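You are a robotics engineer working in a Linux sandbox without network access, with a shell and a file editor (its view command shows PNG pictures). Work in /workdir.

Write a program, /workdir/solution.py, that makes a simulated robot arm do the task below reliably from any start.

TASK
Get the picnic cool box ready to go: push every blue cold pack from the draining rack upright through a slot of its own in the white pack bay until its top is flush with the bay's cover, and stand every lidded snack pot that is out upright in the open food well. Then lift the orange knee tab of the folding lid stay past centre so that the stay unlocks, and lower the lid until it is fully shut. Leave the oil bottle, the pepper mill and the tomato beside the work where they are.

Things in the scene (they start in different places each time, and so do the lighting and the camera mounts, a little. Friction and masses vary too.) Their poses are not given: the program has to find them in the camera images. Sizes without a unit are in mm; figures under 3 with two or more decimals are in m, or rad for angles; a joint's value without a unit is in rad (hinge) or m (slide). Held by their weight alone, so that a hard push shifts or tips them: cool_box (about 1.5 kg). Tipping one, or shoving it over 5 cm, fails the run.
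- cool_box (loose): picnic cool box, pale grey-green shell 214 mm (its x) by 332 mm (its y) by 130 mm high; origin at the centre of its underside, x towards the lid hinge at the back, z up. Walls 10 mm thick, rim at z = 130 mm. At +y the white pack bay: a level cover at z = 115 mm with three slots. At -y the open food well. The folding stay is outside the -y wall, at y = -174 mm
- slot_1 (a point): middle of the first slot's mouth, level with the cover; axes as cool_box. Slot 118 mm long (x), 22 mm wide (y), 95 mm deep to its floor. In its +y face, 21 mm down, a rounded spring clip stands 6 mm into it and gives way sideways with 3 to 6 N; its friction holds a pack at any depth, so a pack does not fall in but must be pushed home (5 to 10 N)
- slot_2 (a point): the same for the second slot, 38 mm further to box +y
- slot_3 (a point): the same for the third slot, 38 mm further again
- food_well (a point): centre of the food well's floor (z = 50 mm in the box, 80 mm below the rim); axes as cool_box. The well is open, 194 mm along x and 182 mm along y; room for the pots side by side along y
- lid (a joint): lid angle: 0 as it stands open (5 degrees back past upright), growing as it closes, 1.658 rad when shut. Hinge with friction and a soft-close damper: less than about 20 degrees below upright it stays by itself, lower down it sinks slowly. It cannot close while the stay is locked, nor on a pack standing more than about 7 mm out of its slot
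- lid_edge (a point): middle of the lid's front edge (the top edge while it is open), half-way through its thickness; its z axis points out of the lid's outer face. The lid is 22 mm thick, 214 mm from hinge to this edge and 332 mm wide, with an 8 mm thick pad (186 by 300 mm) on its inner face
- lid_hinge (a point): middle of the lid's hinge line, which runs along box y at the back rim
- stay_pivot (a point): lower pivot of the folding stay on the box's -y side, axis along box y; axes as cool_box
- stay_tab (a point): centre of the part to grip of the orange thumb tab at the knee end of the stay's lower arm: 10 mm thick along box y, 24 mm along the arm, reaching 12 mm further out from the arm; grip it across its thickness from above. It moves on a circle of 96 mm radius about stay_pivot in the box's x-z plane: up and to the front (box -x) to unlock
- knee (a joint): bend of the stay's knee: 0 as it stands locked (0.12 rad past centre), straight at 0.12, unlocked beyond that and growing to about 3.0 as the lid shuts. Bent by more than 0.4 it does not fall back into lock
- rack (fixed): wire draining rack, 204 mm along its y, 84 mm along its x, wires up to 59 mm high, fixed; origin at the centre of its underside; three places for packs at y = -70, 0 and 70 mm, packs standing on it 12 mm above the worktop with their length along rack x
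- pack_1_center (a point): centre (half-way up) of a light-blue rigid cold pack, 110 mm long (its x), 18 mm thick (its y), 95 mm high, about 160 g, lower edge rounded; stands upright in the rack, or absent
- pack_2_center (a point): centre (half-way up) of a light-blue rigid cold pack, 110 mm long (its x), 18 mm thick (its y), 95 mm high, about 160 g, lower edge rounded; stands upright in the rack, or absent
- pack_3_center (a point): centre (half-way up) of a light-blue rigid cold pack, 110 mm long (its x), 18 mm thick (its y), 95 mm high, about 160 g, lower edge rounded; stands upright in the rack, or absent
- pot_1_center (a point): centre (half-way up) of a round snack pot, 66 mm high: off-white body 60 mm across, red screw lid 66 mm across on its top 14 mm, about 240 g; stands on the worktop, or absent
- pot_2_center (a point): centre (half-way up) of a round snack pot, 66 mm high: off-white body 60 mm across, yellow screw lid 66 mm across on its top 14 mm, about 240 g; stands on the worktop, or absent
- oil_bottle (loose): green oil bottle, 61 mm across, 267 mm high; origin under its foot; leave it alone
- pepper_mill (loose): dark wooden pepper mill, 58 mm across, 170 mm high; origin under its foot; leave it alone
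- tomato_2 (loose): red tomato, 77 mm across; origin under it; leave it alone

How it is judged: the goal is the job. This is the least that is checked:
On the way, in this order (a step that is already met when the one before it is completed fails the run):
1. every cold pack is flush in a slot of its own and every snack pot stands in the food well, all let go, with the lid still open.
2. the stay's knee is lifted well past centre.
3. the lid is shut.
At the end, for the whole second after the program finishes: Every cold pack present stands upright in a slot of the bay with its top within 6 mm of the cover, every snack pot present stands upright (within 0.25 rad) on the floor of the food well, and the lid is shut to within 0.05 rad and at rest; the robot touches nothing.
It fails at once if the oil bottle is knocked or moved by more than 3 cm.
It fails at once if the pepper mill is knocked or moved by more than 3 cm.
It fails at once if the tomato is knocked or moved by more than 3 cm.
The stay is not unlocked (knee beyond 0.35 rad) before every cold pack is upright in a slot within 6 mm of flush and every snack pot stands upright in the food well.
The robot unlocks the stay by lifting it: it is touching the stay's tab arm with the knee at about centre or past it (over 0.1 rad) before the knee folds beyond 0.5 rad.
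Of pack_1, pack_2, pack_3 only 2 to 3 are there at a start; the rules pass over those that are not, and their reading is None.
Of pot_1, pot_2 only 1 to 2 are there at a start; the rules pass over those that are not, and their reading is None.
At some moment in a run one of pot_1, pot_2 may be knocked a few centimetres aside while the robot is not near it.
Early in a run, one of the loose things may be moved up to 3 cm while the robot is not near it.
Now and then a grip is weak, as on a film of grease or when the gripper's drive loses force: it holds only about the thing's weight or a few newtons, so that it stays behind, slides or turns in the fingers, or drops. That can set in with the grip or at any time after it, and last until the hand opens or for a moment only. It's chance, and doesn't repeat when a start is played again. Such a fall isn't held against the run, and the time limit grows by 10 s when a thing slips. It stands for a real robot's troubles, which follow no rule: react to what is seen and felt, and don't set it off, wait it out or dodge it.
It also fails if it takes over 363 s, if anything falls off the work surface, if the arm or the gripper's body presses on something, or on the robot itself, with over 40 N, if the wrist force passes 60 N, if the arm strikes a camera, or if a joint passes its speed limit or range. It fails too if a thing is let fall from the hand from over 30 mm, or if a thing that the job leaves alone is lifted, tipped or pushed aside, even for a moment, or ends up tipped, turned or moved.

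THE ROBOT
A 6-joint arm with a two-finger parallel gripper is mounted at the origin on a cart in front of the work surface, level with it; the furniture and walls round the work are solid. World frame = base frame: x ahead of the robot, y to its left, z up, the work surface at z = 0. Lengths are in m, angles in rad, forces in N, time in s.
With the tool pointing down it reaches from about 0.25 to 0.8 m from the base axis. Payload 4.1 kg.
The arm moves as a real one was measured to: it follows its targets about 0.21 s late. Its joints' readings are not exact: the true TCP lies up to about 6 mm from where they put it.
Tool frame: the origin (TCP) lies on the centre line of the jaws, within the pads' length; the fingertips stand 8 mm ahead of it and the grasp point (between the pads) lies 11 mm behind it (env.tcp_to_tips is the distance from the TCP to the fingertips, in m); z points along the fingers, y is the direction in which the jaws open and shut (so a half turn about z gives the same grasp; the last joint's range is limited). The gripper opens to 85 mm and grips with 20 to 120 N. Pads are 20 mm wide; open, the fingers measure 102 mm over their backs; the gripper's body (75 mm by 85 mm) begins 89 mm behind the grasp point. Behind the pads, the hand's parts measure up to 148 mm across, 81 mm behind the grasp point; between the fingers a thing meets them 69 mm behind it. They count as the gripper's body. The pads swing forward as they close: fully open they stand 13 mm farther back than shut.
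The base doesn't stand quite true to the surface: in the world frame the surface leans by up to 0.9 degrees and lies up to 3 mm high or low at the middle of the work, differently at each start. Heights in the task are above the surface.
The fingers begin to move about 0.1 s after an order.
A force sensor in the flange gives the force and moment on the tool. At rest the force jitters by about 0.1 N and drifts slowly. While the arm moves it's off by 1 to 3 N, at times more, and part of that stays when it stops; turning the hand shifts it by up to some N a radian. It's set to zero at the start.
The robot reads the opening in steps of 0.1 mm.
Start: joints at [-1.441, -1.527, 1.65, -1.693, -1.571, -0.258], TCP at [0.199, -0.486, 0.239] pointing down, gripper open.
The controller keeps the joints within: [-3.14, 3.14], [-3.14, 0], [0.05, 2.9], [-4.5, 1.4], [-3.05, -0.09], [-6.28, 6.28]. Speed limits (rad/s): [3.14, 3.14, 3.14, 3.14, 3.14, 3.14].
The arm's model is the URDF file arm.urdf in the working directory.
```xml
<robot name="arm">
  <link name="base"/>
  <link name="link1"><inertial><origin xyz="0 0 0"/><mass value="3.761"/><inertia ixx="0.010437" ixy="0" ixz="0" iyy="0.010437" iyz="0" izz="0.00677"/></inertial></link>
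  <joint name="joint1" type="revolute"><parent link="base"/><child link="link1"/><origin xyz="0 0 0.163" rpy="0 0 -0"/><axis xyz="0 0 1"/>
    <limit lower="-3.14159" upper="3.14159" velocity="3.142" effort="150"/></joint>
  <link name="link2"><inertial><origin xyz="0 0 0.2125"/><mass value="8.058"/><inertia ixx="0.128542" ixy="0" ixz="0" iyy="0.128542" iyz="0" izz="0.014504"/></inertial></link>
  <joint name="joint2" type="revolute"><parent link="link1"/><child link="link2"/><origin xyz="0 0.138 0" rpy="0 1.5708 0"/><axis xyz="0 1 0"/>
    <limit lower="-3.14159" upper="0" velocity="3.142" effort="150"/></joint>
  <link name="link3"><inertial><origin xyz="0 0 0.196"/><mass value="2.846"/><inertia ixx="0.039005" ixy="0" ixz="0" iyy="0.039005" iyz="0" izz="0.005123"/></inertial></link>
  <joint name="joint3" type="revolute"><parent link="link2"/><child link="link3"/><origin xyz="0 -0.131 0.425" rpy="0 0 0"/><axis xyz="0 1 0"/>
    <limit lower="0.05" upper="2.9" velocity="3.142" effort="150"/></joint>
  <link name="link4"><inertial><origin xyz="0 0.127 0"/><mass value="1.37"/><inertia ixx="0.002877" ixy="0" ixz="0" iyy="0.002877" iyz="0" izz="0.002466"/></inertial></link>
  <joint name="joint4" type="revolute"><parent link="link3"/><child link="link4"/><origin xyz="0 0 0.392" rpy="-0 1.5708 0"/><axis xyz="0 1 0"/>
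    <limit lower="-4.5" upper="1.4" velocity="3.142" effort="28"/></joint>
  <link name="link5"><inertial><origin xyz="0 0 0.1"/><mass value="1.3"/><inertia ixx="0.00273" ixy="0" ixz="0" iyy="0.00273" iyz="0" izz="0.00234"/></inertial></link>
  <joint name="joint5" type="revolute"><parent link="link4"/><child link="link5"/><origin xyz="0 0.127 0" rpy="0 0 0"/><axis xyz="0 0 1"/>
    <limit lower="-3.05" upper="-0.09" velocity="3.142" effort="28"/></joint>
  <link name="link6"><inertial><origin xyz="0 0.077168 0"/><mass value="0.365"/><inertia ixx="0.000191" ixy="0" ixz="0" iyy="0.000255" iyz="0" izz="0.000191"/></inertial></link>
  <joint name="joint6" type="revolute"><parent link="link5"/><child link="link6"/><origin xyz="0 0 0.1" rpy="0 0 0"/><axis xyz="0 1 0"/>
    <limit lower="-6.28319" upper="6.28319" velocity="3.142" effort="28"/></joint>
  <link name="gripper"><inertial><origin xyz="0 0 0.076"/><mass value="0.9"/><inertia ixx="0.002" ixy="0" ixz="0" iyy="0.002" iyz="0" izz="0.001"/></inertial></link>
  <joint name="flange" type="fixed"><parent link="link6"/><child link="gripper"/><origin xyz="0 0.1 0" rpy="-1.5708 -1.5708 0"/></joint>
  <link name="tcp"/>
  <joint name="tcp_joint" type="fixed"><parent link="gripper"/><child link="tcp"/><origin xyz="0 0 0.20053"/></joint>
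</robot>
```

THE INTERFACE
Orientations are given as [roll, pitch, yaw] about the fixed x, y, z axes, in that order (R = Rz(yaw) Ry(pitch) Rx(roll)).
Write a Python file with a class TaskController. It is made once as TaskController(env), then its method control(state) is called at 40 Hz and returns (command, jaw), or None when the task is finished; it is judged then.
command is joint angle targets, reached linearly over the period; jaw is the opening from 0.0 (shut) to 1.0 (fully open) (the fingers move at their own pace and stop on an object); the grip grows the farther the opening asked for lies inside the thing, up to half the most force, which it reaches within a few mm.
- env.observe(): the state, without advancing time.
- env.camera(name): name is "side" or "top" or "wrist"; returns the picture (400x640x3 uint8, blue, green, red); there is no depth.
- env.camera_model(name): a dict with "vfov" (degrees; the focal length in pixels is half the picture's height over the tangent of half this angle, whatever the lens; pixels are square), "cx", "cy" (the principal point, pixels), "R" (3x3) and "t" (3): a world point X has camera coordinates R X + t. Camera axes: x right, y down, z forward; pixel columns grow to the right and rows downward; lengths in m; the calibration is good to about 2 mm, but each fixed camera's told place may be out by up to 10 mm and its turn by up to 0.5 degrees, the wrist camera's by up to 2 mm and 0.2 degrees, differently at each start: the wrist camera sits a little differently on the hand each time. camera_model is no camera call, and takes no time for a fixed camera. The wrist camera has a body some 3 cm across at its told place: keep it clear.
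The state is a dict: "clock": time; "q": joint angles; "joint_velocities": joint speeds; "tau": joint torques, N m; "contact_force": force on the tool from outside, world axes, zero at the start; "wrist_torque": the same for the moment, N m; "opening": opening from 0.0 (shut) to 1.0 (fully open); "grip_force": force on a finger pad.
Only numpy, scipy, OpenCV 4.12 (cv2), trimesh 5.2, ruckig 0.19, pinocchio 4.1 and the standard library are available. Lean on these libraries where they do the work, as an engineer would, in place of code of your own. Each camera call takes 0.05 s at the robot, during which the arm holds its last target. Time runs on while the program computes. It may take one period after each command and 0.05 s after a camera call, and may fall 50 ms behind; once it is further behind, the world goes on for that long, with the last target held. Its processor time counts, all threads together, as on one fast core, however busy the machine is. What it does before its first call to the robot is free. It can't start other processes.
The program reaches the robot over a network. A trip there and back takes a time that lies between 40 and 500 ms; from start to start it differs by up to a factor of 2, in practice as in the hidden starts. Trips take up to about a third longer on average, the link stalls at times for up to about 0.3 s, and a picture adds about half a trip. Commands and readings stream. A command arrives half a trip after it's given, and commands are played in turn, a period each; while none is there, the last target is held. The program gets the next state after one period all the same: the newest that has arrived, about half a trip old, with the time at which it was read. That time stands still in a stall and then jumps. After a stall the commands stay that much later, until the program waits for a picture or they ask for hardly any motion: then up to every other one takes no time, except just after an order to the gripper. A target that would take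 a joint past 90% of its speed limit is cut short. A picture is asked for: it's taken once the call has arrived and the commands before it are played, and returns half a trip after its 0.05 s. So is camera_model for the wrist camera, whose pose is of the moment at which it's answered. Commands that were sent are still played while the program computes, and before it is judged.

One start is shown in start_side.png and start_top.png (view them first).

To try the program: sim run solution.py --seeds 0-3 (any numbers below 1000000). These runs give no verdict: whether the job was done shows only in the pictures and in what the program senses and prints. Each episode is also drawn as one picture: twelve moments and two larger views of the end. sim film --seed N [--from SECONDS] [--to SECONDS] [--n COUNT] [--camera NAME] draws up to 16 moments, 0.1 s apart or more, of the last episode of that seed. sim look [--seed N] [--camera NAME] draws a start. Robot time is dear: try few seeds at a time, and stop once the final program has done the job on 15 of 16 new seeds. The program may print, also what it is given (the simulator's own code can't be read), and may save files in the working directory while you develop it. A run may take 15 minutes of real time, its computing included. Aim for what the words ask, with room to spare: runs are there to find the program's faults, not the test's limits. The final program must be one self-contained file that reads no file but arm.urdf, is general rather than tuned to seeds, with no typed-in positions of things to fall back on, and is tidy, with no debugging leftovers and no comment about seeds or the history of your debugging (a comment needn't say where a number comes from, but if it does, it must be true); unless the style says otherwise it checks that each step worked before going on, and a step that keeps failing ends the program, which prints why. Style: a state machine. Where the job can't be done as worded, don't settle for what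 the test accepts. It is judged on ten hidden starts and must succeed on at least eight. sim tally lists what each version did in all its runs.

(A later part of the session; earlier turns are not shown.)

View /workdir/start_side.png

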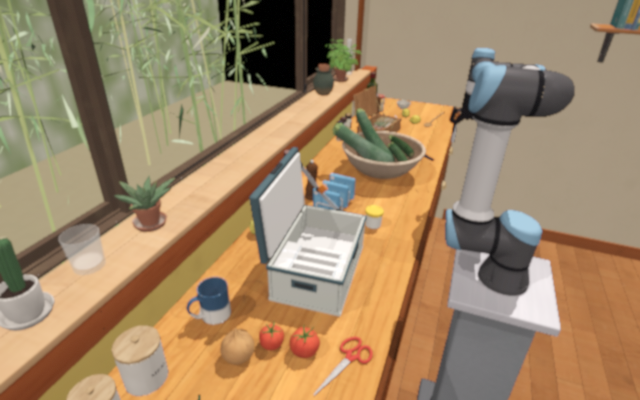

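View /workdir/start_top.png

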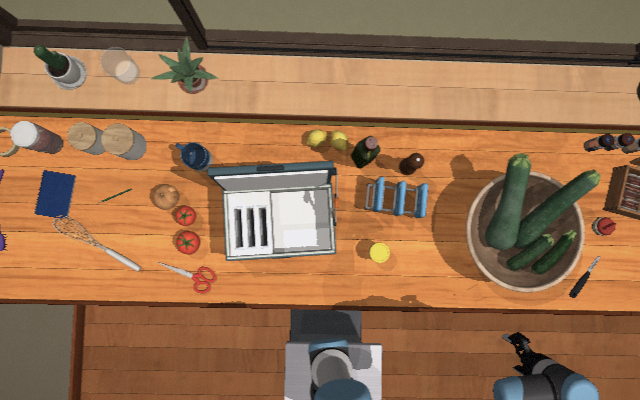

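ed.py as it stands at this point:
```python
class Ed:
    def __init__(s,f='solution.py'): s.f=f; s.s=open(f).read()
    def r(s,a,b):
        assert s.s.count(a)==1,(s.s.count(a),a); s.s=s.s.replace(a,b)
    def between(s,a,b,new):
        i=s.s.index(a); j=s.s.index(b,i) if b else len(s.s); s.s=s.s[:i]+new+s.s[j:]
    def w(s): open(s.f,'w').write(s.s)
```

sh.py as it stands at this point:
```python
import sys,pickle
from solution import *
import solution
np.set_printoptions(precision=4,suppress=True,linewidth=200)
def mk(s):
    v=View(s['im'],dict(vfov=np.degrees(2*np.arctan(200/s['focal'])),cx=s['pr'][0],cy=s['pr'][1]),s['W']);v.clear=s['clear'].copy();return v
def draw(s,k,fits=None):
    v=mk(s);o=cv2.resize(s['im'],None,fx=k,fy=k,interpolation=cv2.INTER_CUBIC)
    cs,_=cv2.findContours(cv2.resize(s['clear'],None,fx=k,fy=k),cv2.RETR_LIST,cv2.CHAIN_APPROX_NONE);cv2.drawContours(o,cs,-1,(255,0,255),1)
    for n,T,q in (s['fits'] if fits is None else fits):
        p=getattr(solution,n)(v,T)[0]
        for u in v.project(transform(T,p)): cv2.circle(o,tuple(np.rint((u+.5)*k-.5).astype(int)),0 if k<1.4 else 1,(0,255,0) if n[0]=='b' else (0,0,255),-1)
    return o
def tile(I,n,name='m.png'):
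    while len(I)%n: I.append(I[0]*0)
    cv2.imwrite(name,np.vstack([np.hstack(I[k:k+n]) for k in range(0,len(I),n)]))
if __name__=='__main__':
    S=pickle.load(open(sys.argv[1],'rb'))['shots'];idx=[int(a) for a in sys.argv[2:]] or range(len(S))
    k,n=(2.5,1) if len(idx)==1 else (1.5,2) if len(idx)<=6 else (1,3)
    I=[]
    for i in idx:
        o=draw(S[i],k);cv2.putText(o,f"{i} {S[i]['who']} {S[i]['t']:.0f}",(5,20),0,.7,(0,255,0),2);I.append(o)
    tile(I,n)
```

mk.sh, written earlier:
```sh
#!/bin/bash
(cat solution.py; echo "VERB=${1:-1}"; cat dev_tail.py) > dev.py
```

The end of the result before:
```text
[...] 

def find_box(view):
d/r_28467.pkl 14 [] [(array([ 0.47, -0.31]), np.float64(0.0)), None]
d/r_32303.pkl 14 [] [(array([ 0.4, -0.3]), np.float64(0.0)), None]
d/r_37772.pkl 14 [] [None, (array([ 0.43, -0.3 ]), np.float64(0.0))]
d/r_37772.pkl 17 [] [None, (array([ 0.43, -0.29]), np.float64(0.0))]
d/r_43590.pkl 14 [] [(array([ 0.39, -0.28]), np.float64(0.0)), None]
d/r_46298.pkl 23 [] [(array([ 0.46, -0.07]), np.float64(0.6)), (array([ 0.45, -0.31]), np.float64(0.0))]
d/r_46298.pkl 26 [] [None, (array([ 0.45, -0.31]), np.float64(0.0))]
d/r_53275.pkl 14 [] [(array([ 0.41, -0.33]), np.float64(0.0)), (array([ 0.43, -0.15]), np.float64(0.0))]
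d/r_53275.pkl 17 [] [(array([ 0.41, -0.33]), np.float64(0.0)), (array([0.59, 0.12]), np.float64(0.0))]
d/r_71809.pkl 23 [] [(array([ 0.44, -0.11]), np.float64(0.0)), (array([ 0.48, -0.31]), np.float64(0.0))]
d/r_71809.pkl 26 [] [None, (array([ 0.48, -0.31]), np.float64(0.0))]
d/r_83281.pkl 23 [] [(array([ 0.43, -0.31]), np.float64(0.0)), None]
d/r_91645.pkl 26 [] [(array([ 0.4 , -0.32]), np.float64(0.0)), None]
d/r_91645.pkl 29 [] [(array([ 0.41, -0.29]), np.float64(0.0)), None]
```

```bash
cd /workdir; python - <<'E'
from ed import Ed
e=Ed()
e.r('''        scores = (np.clip((inner - outer) / (inner + outer + 0.1), -0.25, 0.25) * view.sample(view.clear, pixels)).sum(axis=1)
''','''        contrast = np.clip((inner - outer) / (inner + outer + 0.1), -0.25, 0.25)
        scores = np.sum(contrast * view.sample(view.clear, pixels), axis=1)
''')
e.r("frame, value, axis=2):","frame, height):")
e.r("the plane `axis` = `value` of `frame`","the plane z = `height` of `frame`")
e.r("(value - camera[axis, 3]) / rays[..., axis:axis + 1]","(height - camera[2, 3]) / rays[..., 2:]")
e.r("        def residuals(change):\n            error = misfit(step + change)","        def residuals(extra):\n            error = misfit(step + extra)")
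e.r("(step + change) / spread","(step + extra) / spread")
e.r("def pack_cloud():\n",'def pack_cloud():\n    """Points on the rounded corners of a pack."""\n')
e.w()
E
time sim run solution.py --seeds 2000-2007
```

```text
seed 2000: ran (42.4 s, 3.02 s of it while the program computed)
  peaks (forces smoothed over 0.04 s; joint_speed as a share of its limit): {'wrist_N': 1.51, 'joint_speed': 0.48}
  printed:
    9.7 s, pick_pack: the pack is no longer at its place in the rack
    17.5 s, pick_pack: the pack is no longer at its place in the rack
    25.2 s, pick_pack: the pack is no longer at its place in the rack
    32.8 s, pick_pack: the pack is no longer at its place in the rack
    40.8 s, pick_pack: the pack is no longer at its place in the rack
    Giving up: pick_pack keeps failing: the pack is no longer at its place in the rack
seed 2001: ran (167.3 s, 1.48 s of it while the program computed)
  peaks (forces smoothed over 0.04 s; joint_speed as a share of its limit): {'wrist_N': 23.01, 'joint_speed': 0.47}
  printed:
    59.7 s, carry_pack: the pack has slipped out of the fingers
    The cool box is packed and shut.
seed 2002: ran (161.47 s, 3.38 s of it while the program computed)
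  peaks (forces smoothed over 0.04 s; joint_speed as a share of its limit): {'wrist_N': 23.28, 'joint_speed': 0.48}
  printed:
    The cool box is packed and shut.
seed 2003: ran (178.84 s, 2.77 s of it while the program computed)
  peaks (forces smoothed over 0.04 s; joint_speed as a share of its limit): {'wrist_N': 26.96, 'joint_speed': 0.49}
  printed:
    The cool box is packed and shut.
seed 2004: ran (205.91 s, 4.09 s of it while the program computed)
  peaks (forces smoothed over 0.04 s; joint_speed as a share of its limit): {'wrist_N': 23.26, 'joint_speed': 0.47}
  printed:
    The cool box is packed and shut.
seed 2005: ran (176.67 s, 1.92 s of it while the program computed)
  peaks (forces smoothed over 0.04 s; joint_speed as a share of its limit): {'wrist_N': 26.25, 'joint_speed': 0.48}
  printed:
    The cool box is packed and shut.
seed 2006: ran (183.65 s, 1.76 s of it while the program computed)
  peaks (forces smoothed over 0.04 s; joint_speed as a share of its limit): {'wrist_N': 25.04, 'joint_speed': 0.47}
  printed:
    The cool box is packed and shut.
seed 2007: ran (208.12 s, 1.81 s of it while the program computed)
  peaks (forces smoothed over 0.04 s; joint_speed as a share of its limit): {'wrist_N': 25.85, 'joint_speed': 0.47}
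  printed:
    The cool box is packed and shut.
seed 2000 drawn, picture: /workdir/pics/film_25_2000.png
seed 2001 drawn, picture: /workdir/pics/film_25_2001.png
seed 2002 drawn, picture: /workdir/pics/film_25_2002.png
seed 2003 drawn, picture: /workdir/pics/film_25_2003.png
seed 2004 drawn, picture: /workdir/pics/film_25_2004.png
seed 2005 drawn, picture: /workdir/pics/film_25_2005.png
seed 2006 drawn, picture: /workdir/pics/film_25_2006.png
seed 2007 drawn, picture: /workdir/pics/film_25_2007.png
8 run

real	12m44.427s
user	0m0.054s
sys	0m0.011s
```

```bash
cd /workdir; ./mk.sh 1; sim run dev.py --seeds 2000 | cut -c1-200 | tee o.txt | head -24; f=$(grep -o 'd/r_[0-9]*.pkl' o.txt); cp $f d/f2000.pkl; cat > t10.py <<'E'
from sh import *
S=pickle.load(open('d/f2000.pkl','rb'))['shots'];I=[]
for i in (0,1,2):
    v=mk(S[i]);I+=[S[i]['im'],np.dstack([v.mask('blue',m)*255 for m in (.26,.2,.12)])]
    print([coordinates(p).round(3) for p in find_packs(v,np.eye(4))])
tile(I,2)
E
python t10.py
```

View /workdir/m.png

```text
seed 2000: ran (41.69 s, 2.2 s of it while the program computed)
  peaks (forces smoothed over 0.04 s; joint_speed as a share of its limit): {'wrist_N': 1.51, 'joint_speed': 0.48}
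  printed:
    0.1 survey 
       #0 survey box_edges [568.4 205.7   1.4] [ 0.    -0.    -0.001] q=0.97
        find_pot red [ 0.4617 -0.133   0.0014]
        find_pot yellow None
    0.3 inspect 
       #1 inspect box_edges [568.1 208.3   3.2] [-0.005 -0.001  0.01 ] q=0.37
       #1 inspect box_edges [568.  196.5   3.2] [-0.001  0.     0.011] q=0.90
    5.5 pick_pack 
    9.7 s, pick_pack: the pack is no longer at its place in the rack
    9.7 inspect 
       #3 inspect box_edges [568.  196.5   4. ] [-0.002  0.     0.011] q=0.89
       #3 inspect box_edges [568.  196.5   4. ] [-0.002  0.     0.011] q=0.89
    13.2 pick_pack 
    17.3 s, pick_pack: the pack is no longer at its place in the rack
    17.3 inspect 
       #5 inspect box_edges [567.8 196.5   3.5] [-0.002  0.     0.012] q=0.90
       #5 inspect box_edges [567.8 196.5   3.5] [-0.002  0.     0.012] q=0.91
    21.0 pick_pack 
    24.9 s, pick_pack: the pack is no longer at its place in the rack
    24.9 inspect 
       #8 inspect box_edges [567.9 196.5   3.8] [-0.002  0.     0.011] q=0.90
[array([ 0.628, -0.28 ,  0.06 ,  0.   ,  0.   , -0.042]), array([ 0.631, -0.209,  0.06 ,  0.   ,  0.   , -0.039])]
[]
[]
```

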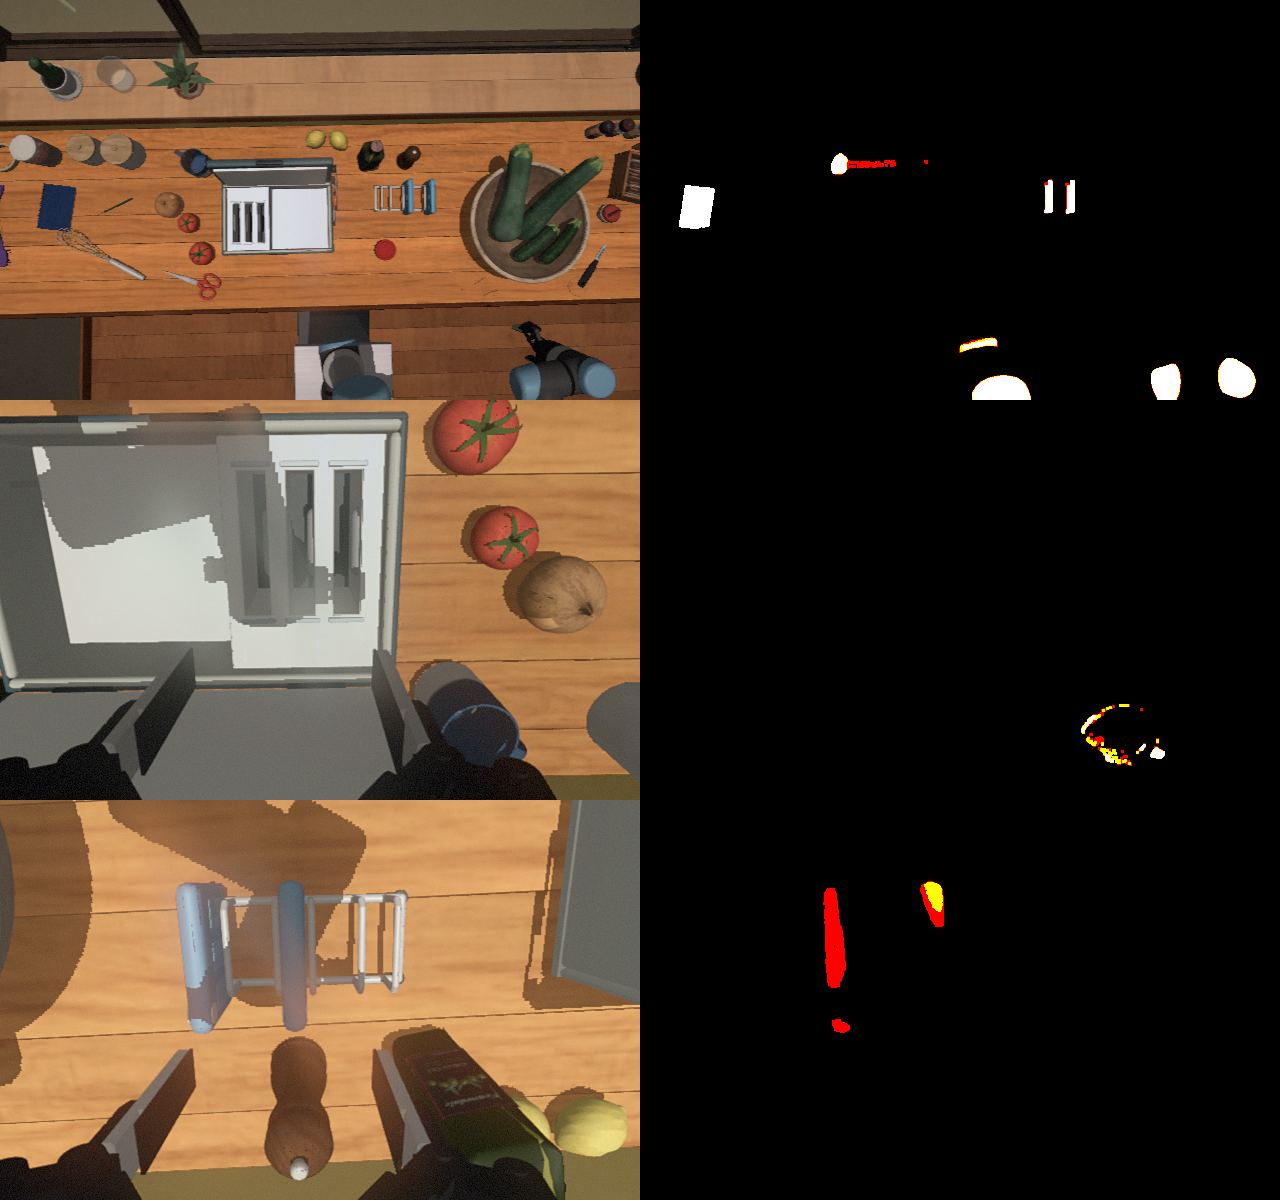

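```bash
cd /workdir; mkdir -p wr; for s in $(seq 2000 2003) $(seq 300 343); do p=$(sim look --seed $s --camera wrist | cut -d' ' -f2); cp $p wr/$s.png; done; python -c "
import cv2,numpy as np,glob
I=[]
for f in sorted(glob.glob('wr/*.png')):
    i=cv2.resize(cv2.imread(f),(320,200),interpolation=cv2.INTER_AREA);cv2.putText(i,f[3:-4],(2,14),0,.5,(0,255,0));I.append(i)
cv2.imwrite('m.png',np.vstack([np.hstack(I[k:k+6]) for k in range(0,48,6)]))"
cat > t11.py <<'E'
from sh import *
S=pickle.load(open('d/f2000.pkl','rb'))['shots']
for i in (1,2):
    im=cv2.blur(S[i]['im'].astype('f4'),(5,5));print('mean',im.mean((0,1)))
    for u in [(180,275),(160,305),(150,330),(385,285),(395,310),(400,340),(120,380),(450,370),(30,390),(550,390),(293,100),(293,140),(293,180),(293,215),(298,320)]: print(u,im[u[1],u[0]])
E
python t11.py
```

View /workdir/m.png

```text
mean [ 97.807  116.8352 134.0972]
(180, 275) [53.28 58.32 57.72]
(160, 305) [31.84 35.   35.16]
(150, 330) [26.2  27.2  27.68]
(385, 285) [61.   68.96 74.16]
(395, 310) [43.12 47.52 52.76]
(400, 340) [30.16 31.56 33.76]
(120, 380) [18.36 18.76 19.4 ]
(450, 370) [17.36 17.68 19.48]
(30, 390) [11.36 12.12 10.92]
(550, 390) [23.04 37.   49.12]
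(293, 100) [106.52 109.52 106.96]
(293, 140) [93.68 98.64 95.56]
(293, 180) [102.52 109.4  107.36]
(293, 215) [128.04 136.56 135.68]
(298, 320) [101.68 108.36 109.92]
mean [ 80.9858 120.6634 159.588 ]
(180, 275) [37.8  58.2  93.76]
(160, 305) [30.96 47.   75.76]
(150, 330) [28.96 42.16 66.32]
(385, 285) [ 40.2   63.48 103.32]
(395, 310) [35.88 54.   85.92]
(400, 340) [30.36 44.   68.52]
(120, 380) [21.68 26.88 39.28]
(450, 370) [19.44 22.28 25.92]
(30, 390) [15.84 17.8  23.4 ]
(550, 390) [33.6 58.4 63.8]
(293, 100) [113.44 102.68  87.76]
(293, 140) [111.72 108.12 111.04]
(293, 180) [111.88 113.2  130.6 ]
(293, 215) [111.28 115.4  141.2 ]
(298, 320) [38.28 60.48 95.12]
```

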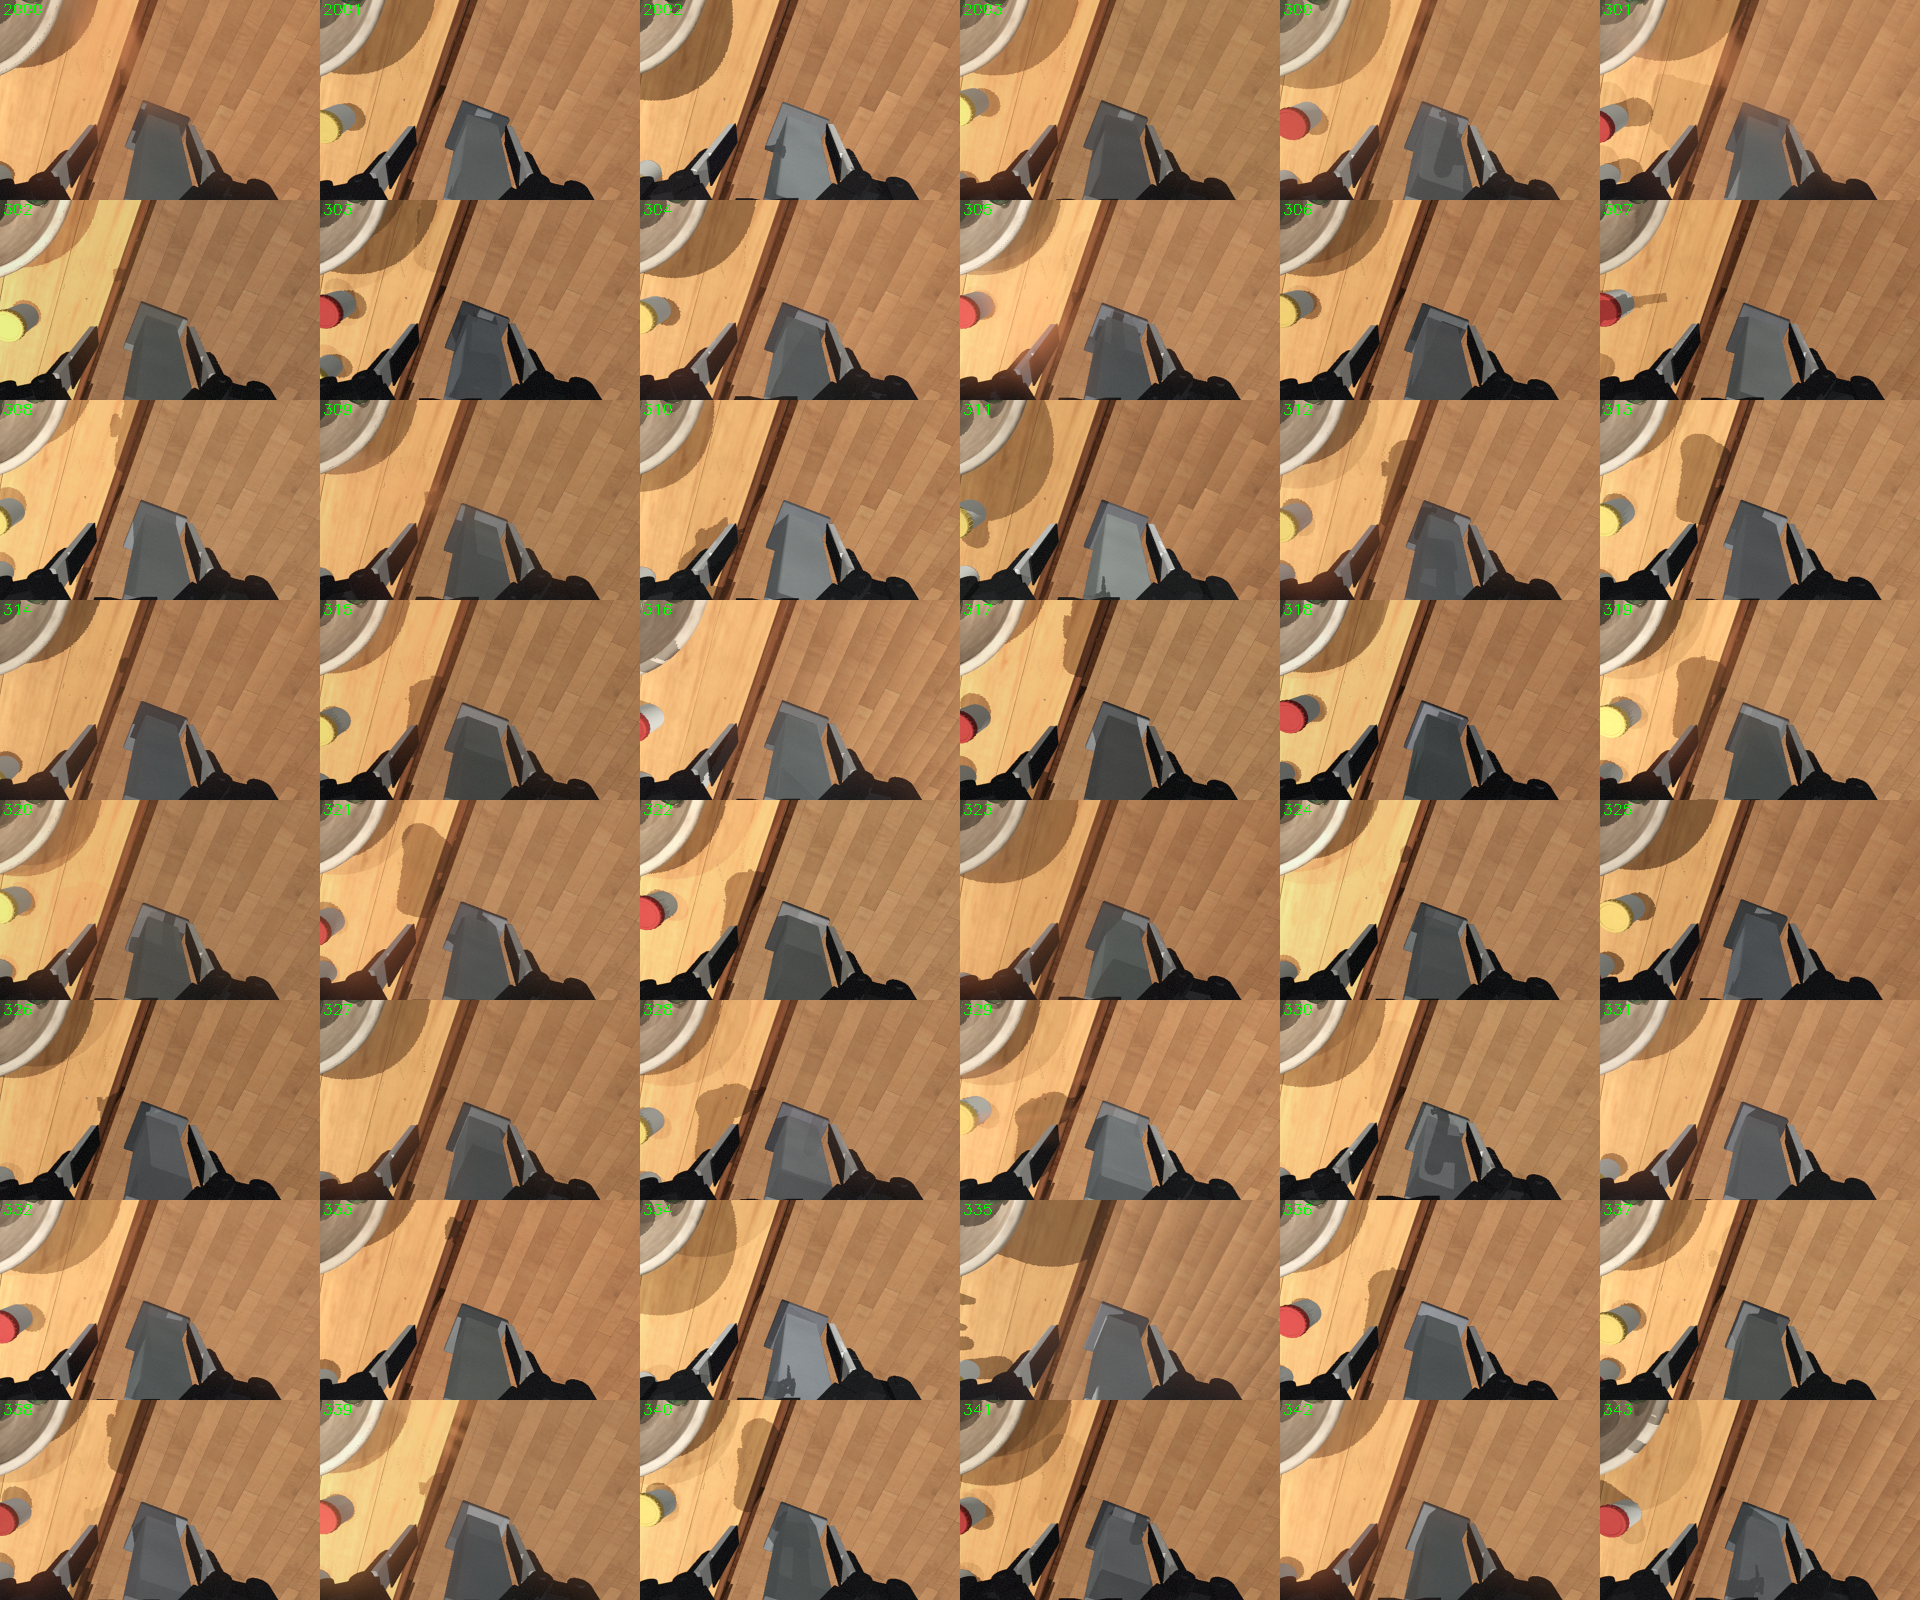

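```bash
cd /workdir; cat > t12.py <<'E'
from sh import *
S=pickle.load(open('d/f2000.pkl','rb'))['shots']
clean=cv2.imread('wr/306.png');m=cv2.erode((cv2.GaussianBlur(clean,(5,5),1).max(2)<24).astype('u1'),np.ones((11,11)))>0;m[:240]=0;print(m.sum())
sets={'2000':[S[1]['im'],S[2]['im'],cv2.imread('wr/2000.png')]}
for k in (301,305,312,335,339,309,306): sets[k]=[cv2.imread(f'wr/{k}.png')]
for name,ims in sets.items():
    R=[]
    for g in (1,2.2):
      for t in (0,.2,.35,.5):
        for sg in (15,22,30,40,55,75):
            A=[];b=[]
            for im in ims:
                I=(im.astype('f4')/255)**g; s=cv2.resize(np.maximum(I-t,0),(160,100),interpolation=cv2.INTER_AREA)
                B=cv2.resize(cv2.GaussianBlur(s,(0,0),sg/4),(640,400));A.append(B[m].ravel());b.append(cv2.blur(I,(5,5))[m].ravel())
            A=np.concatenate(A);b=np.concatenate(b);c=np.polyfit(A,b,1);R.append((round(float(np.std(np.maximum(np.polyval(c,A),1e-5)**(1/g)-b**(1/g))*255),2),g,t,sg,c.round(3).tolist()))
    print(name,*sorted(R)[:4],sep='\n   ')
E
python t12.py
```

```text
7555
2000
   (5.43, 1, 0, 22, [0.534, 0.007])
   (5.61, 1, 0, 15, [0.584, 0.017])
   (5.66, 1, 0, 30, [0.502, -0.005])
   (6.49, 1, 0, 40, [0.468, -0.015])
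301
   (5.51, 1, 0, 22, [0.457, 0.033])
   (5.65, 1, 0, 30, [0.427, 0.022])
   (5.75, 1, 0, 15, [0.495, 0.043])
   (6.32, 1, 0, 40, [0.386, 0.016])
305
   (7.82, 1, 0, 15, [0.86, -0.016])
   (8.69, 1, 0, 22, [0.828, -0.042])
   (9.41, 1, 0.2, 22, [1.09, 0.053])
   (9.74, 1, 0.2, 15, [1.16, 0.083])
312
   (6.04, 2.2, 0.35, 30, [0.553, 0.006])
   (6.52, 2.2, 0.35, 22, [0.802, 0.007])
   (6.54, 2.2, 0.5, 30, [0.777, 0.009])
   (6.58, 1, 0, 30, [0.617, -0.026])
335
   (3.63, 1, 0, 30, [0.358, 0.048])
   (3.9, 1, 0, 40, [0.337, 0.041])
   (3.95, 1, 0, 22, [0.372, 0.059])
   (4.1, 1, 0.2, 30, [0.43, 0.099])
339
   (5.43, 1, 0.2, 40, [0.748, 0.042])
   (5.49, 2.2, 0.35, 30, [0.62, 0.007])
   (5.53, 1, 0, 30, [0.659, -0.029])
   (5.54, 1, 0.2, 30, [0.85, 0.057])
309
   (5.47, 1, 0, 15, [0.453, 0.039])
   (5.55, 1, 0, 22, [0.394, 0.035])
   (5.69, 1, 0, 30, [0.363, 0.026])
   (6.2, 1, 0, 40, [0.323, 0.02])
306
   (1.45, 2.2, 0, 22, [-0.003, 0.003])
   (1.45, 2.2, 0, 30, [-0.002, 0.003])
   (1.46, 2.2, 0, 40, [-0.002, 0.003])
   (1.46, 2.2, 0, 55, [-0.001, 0.003])
```

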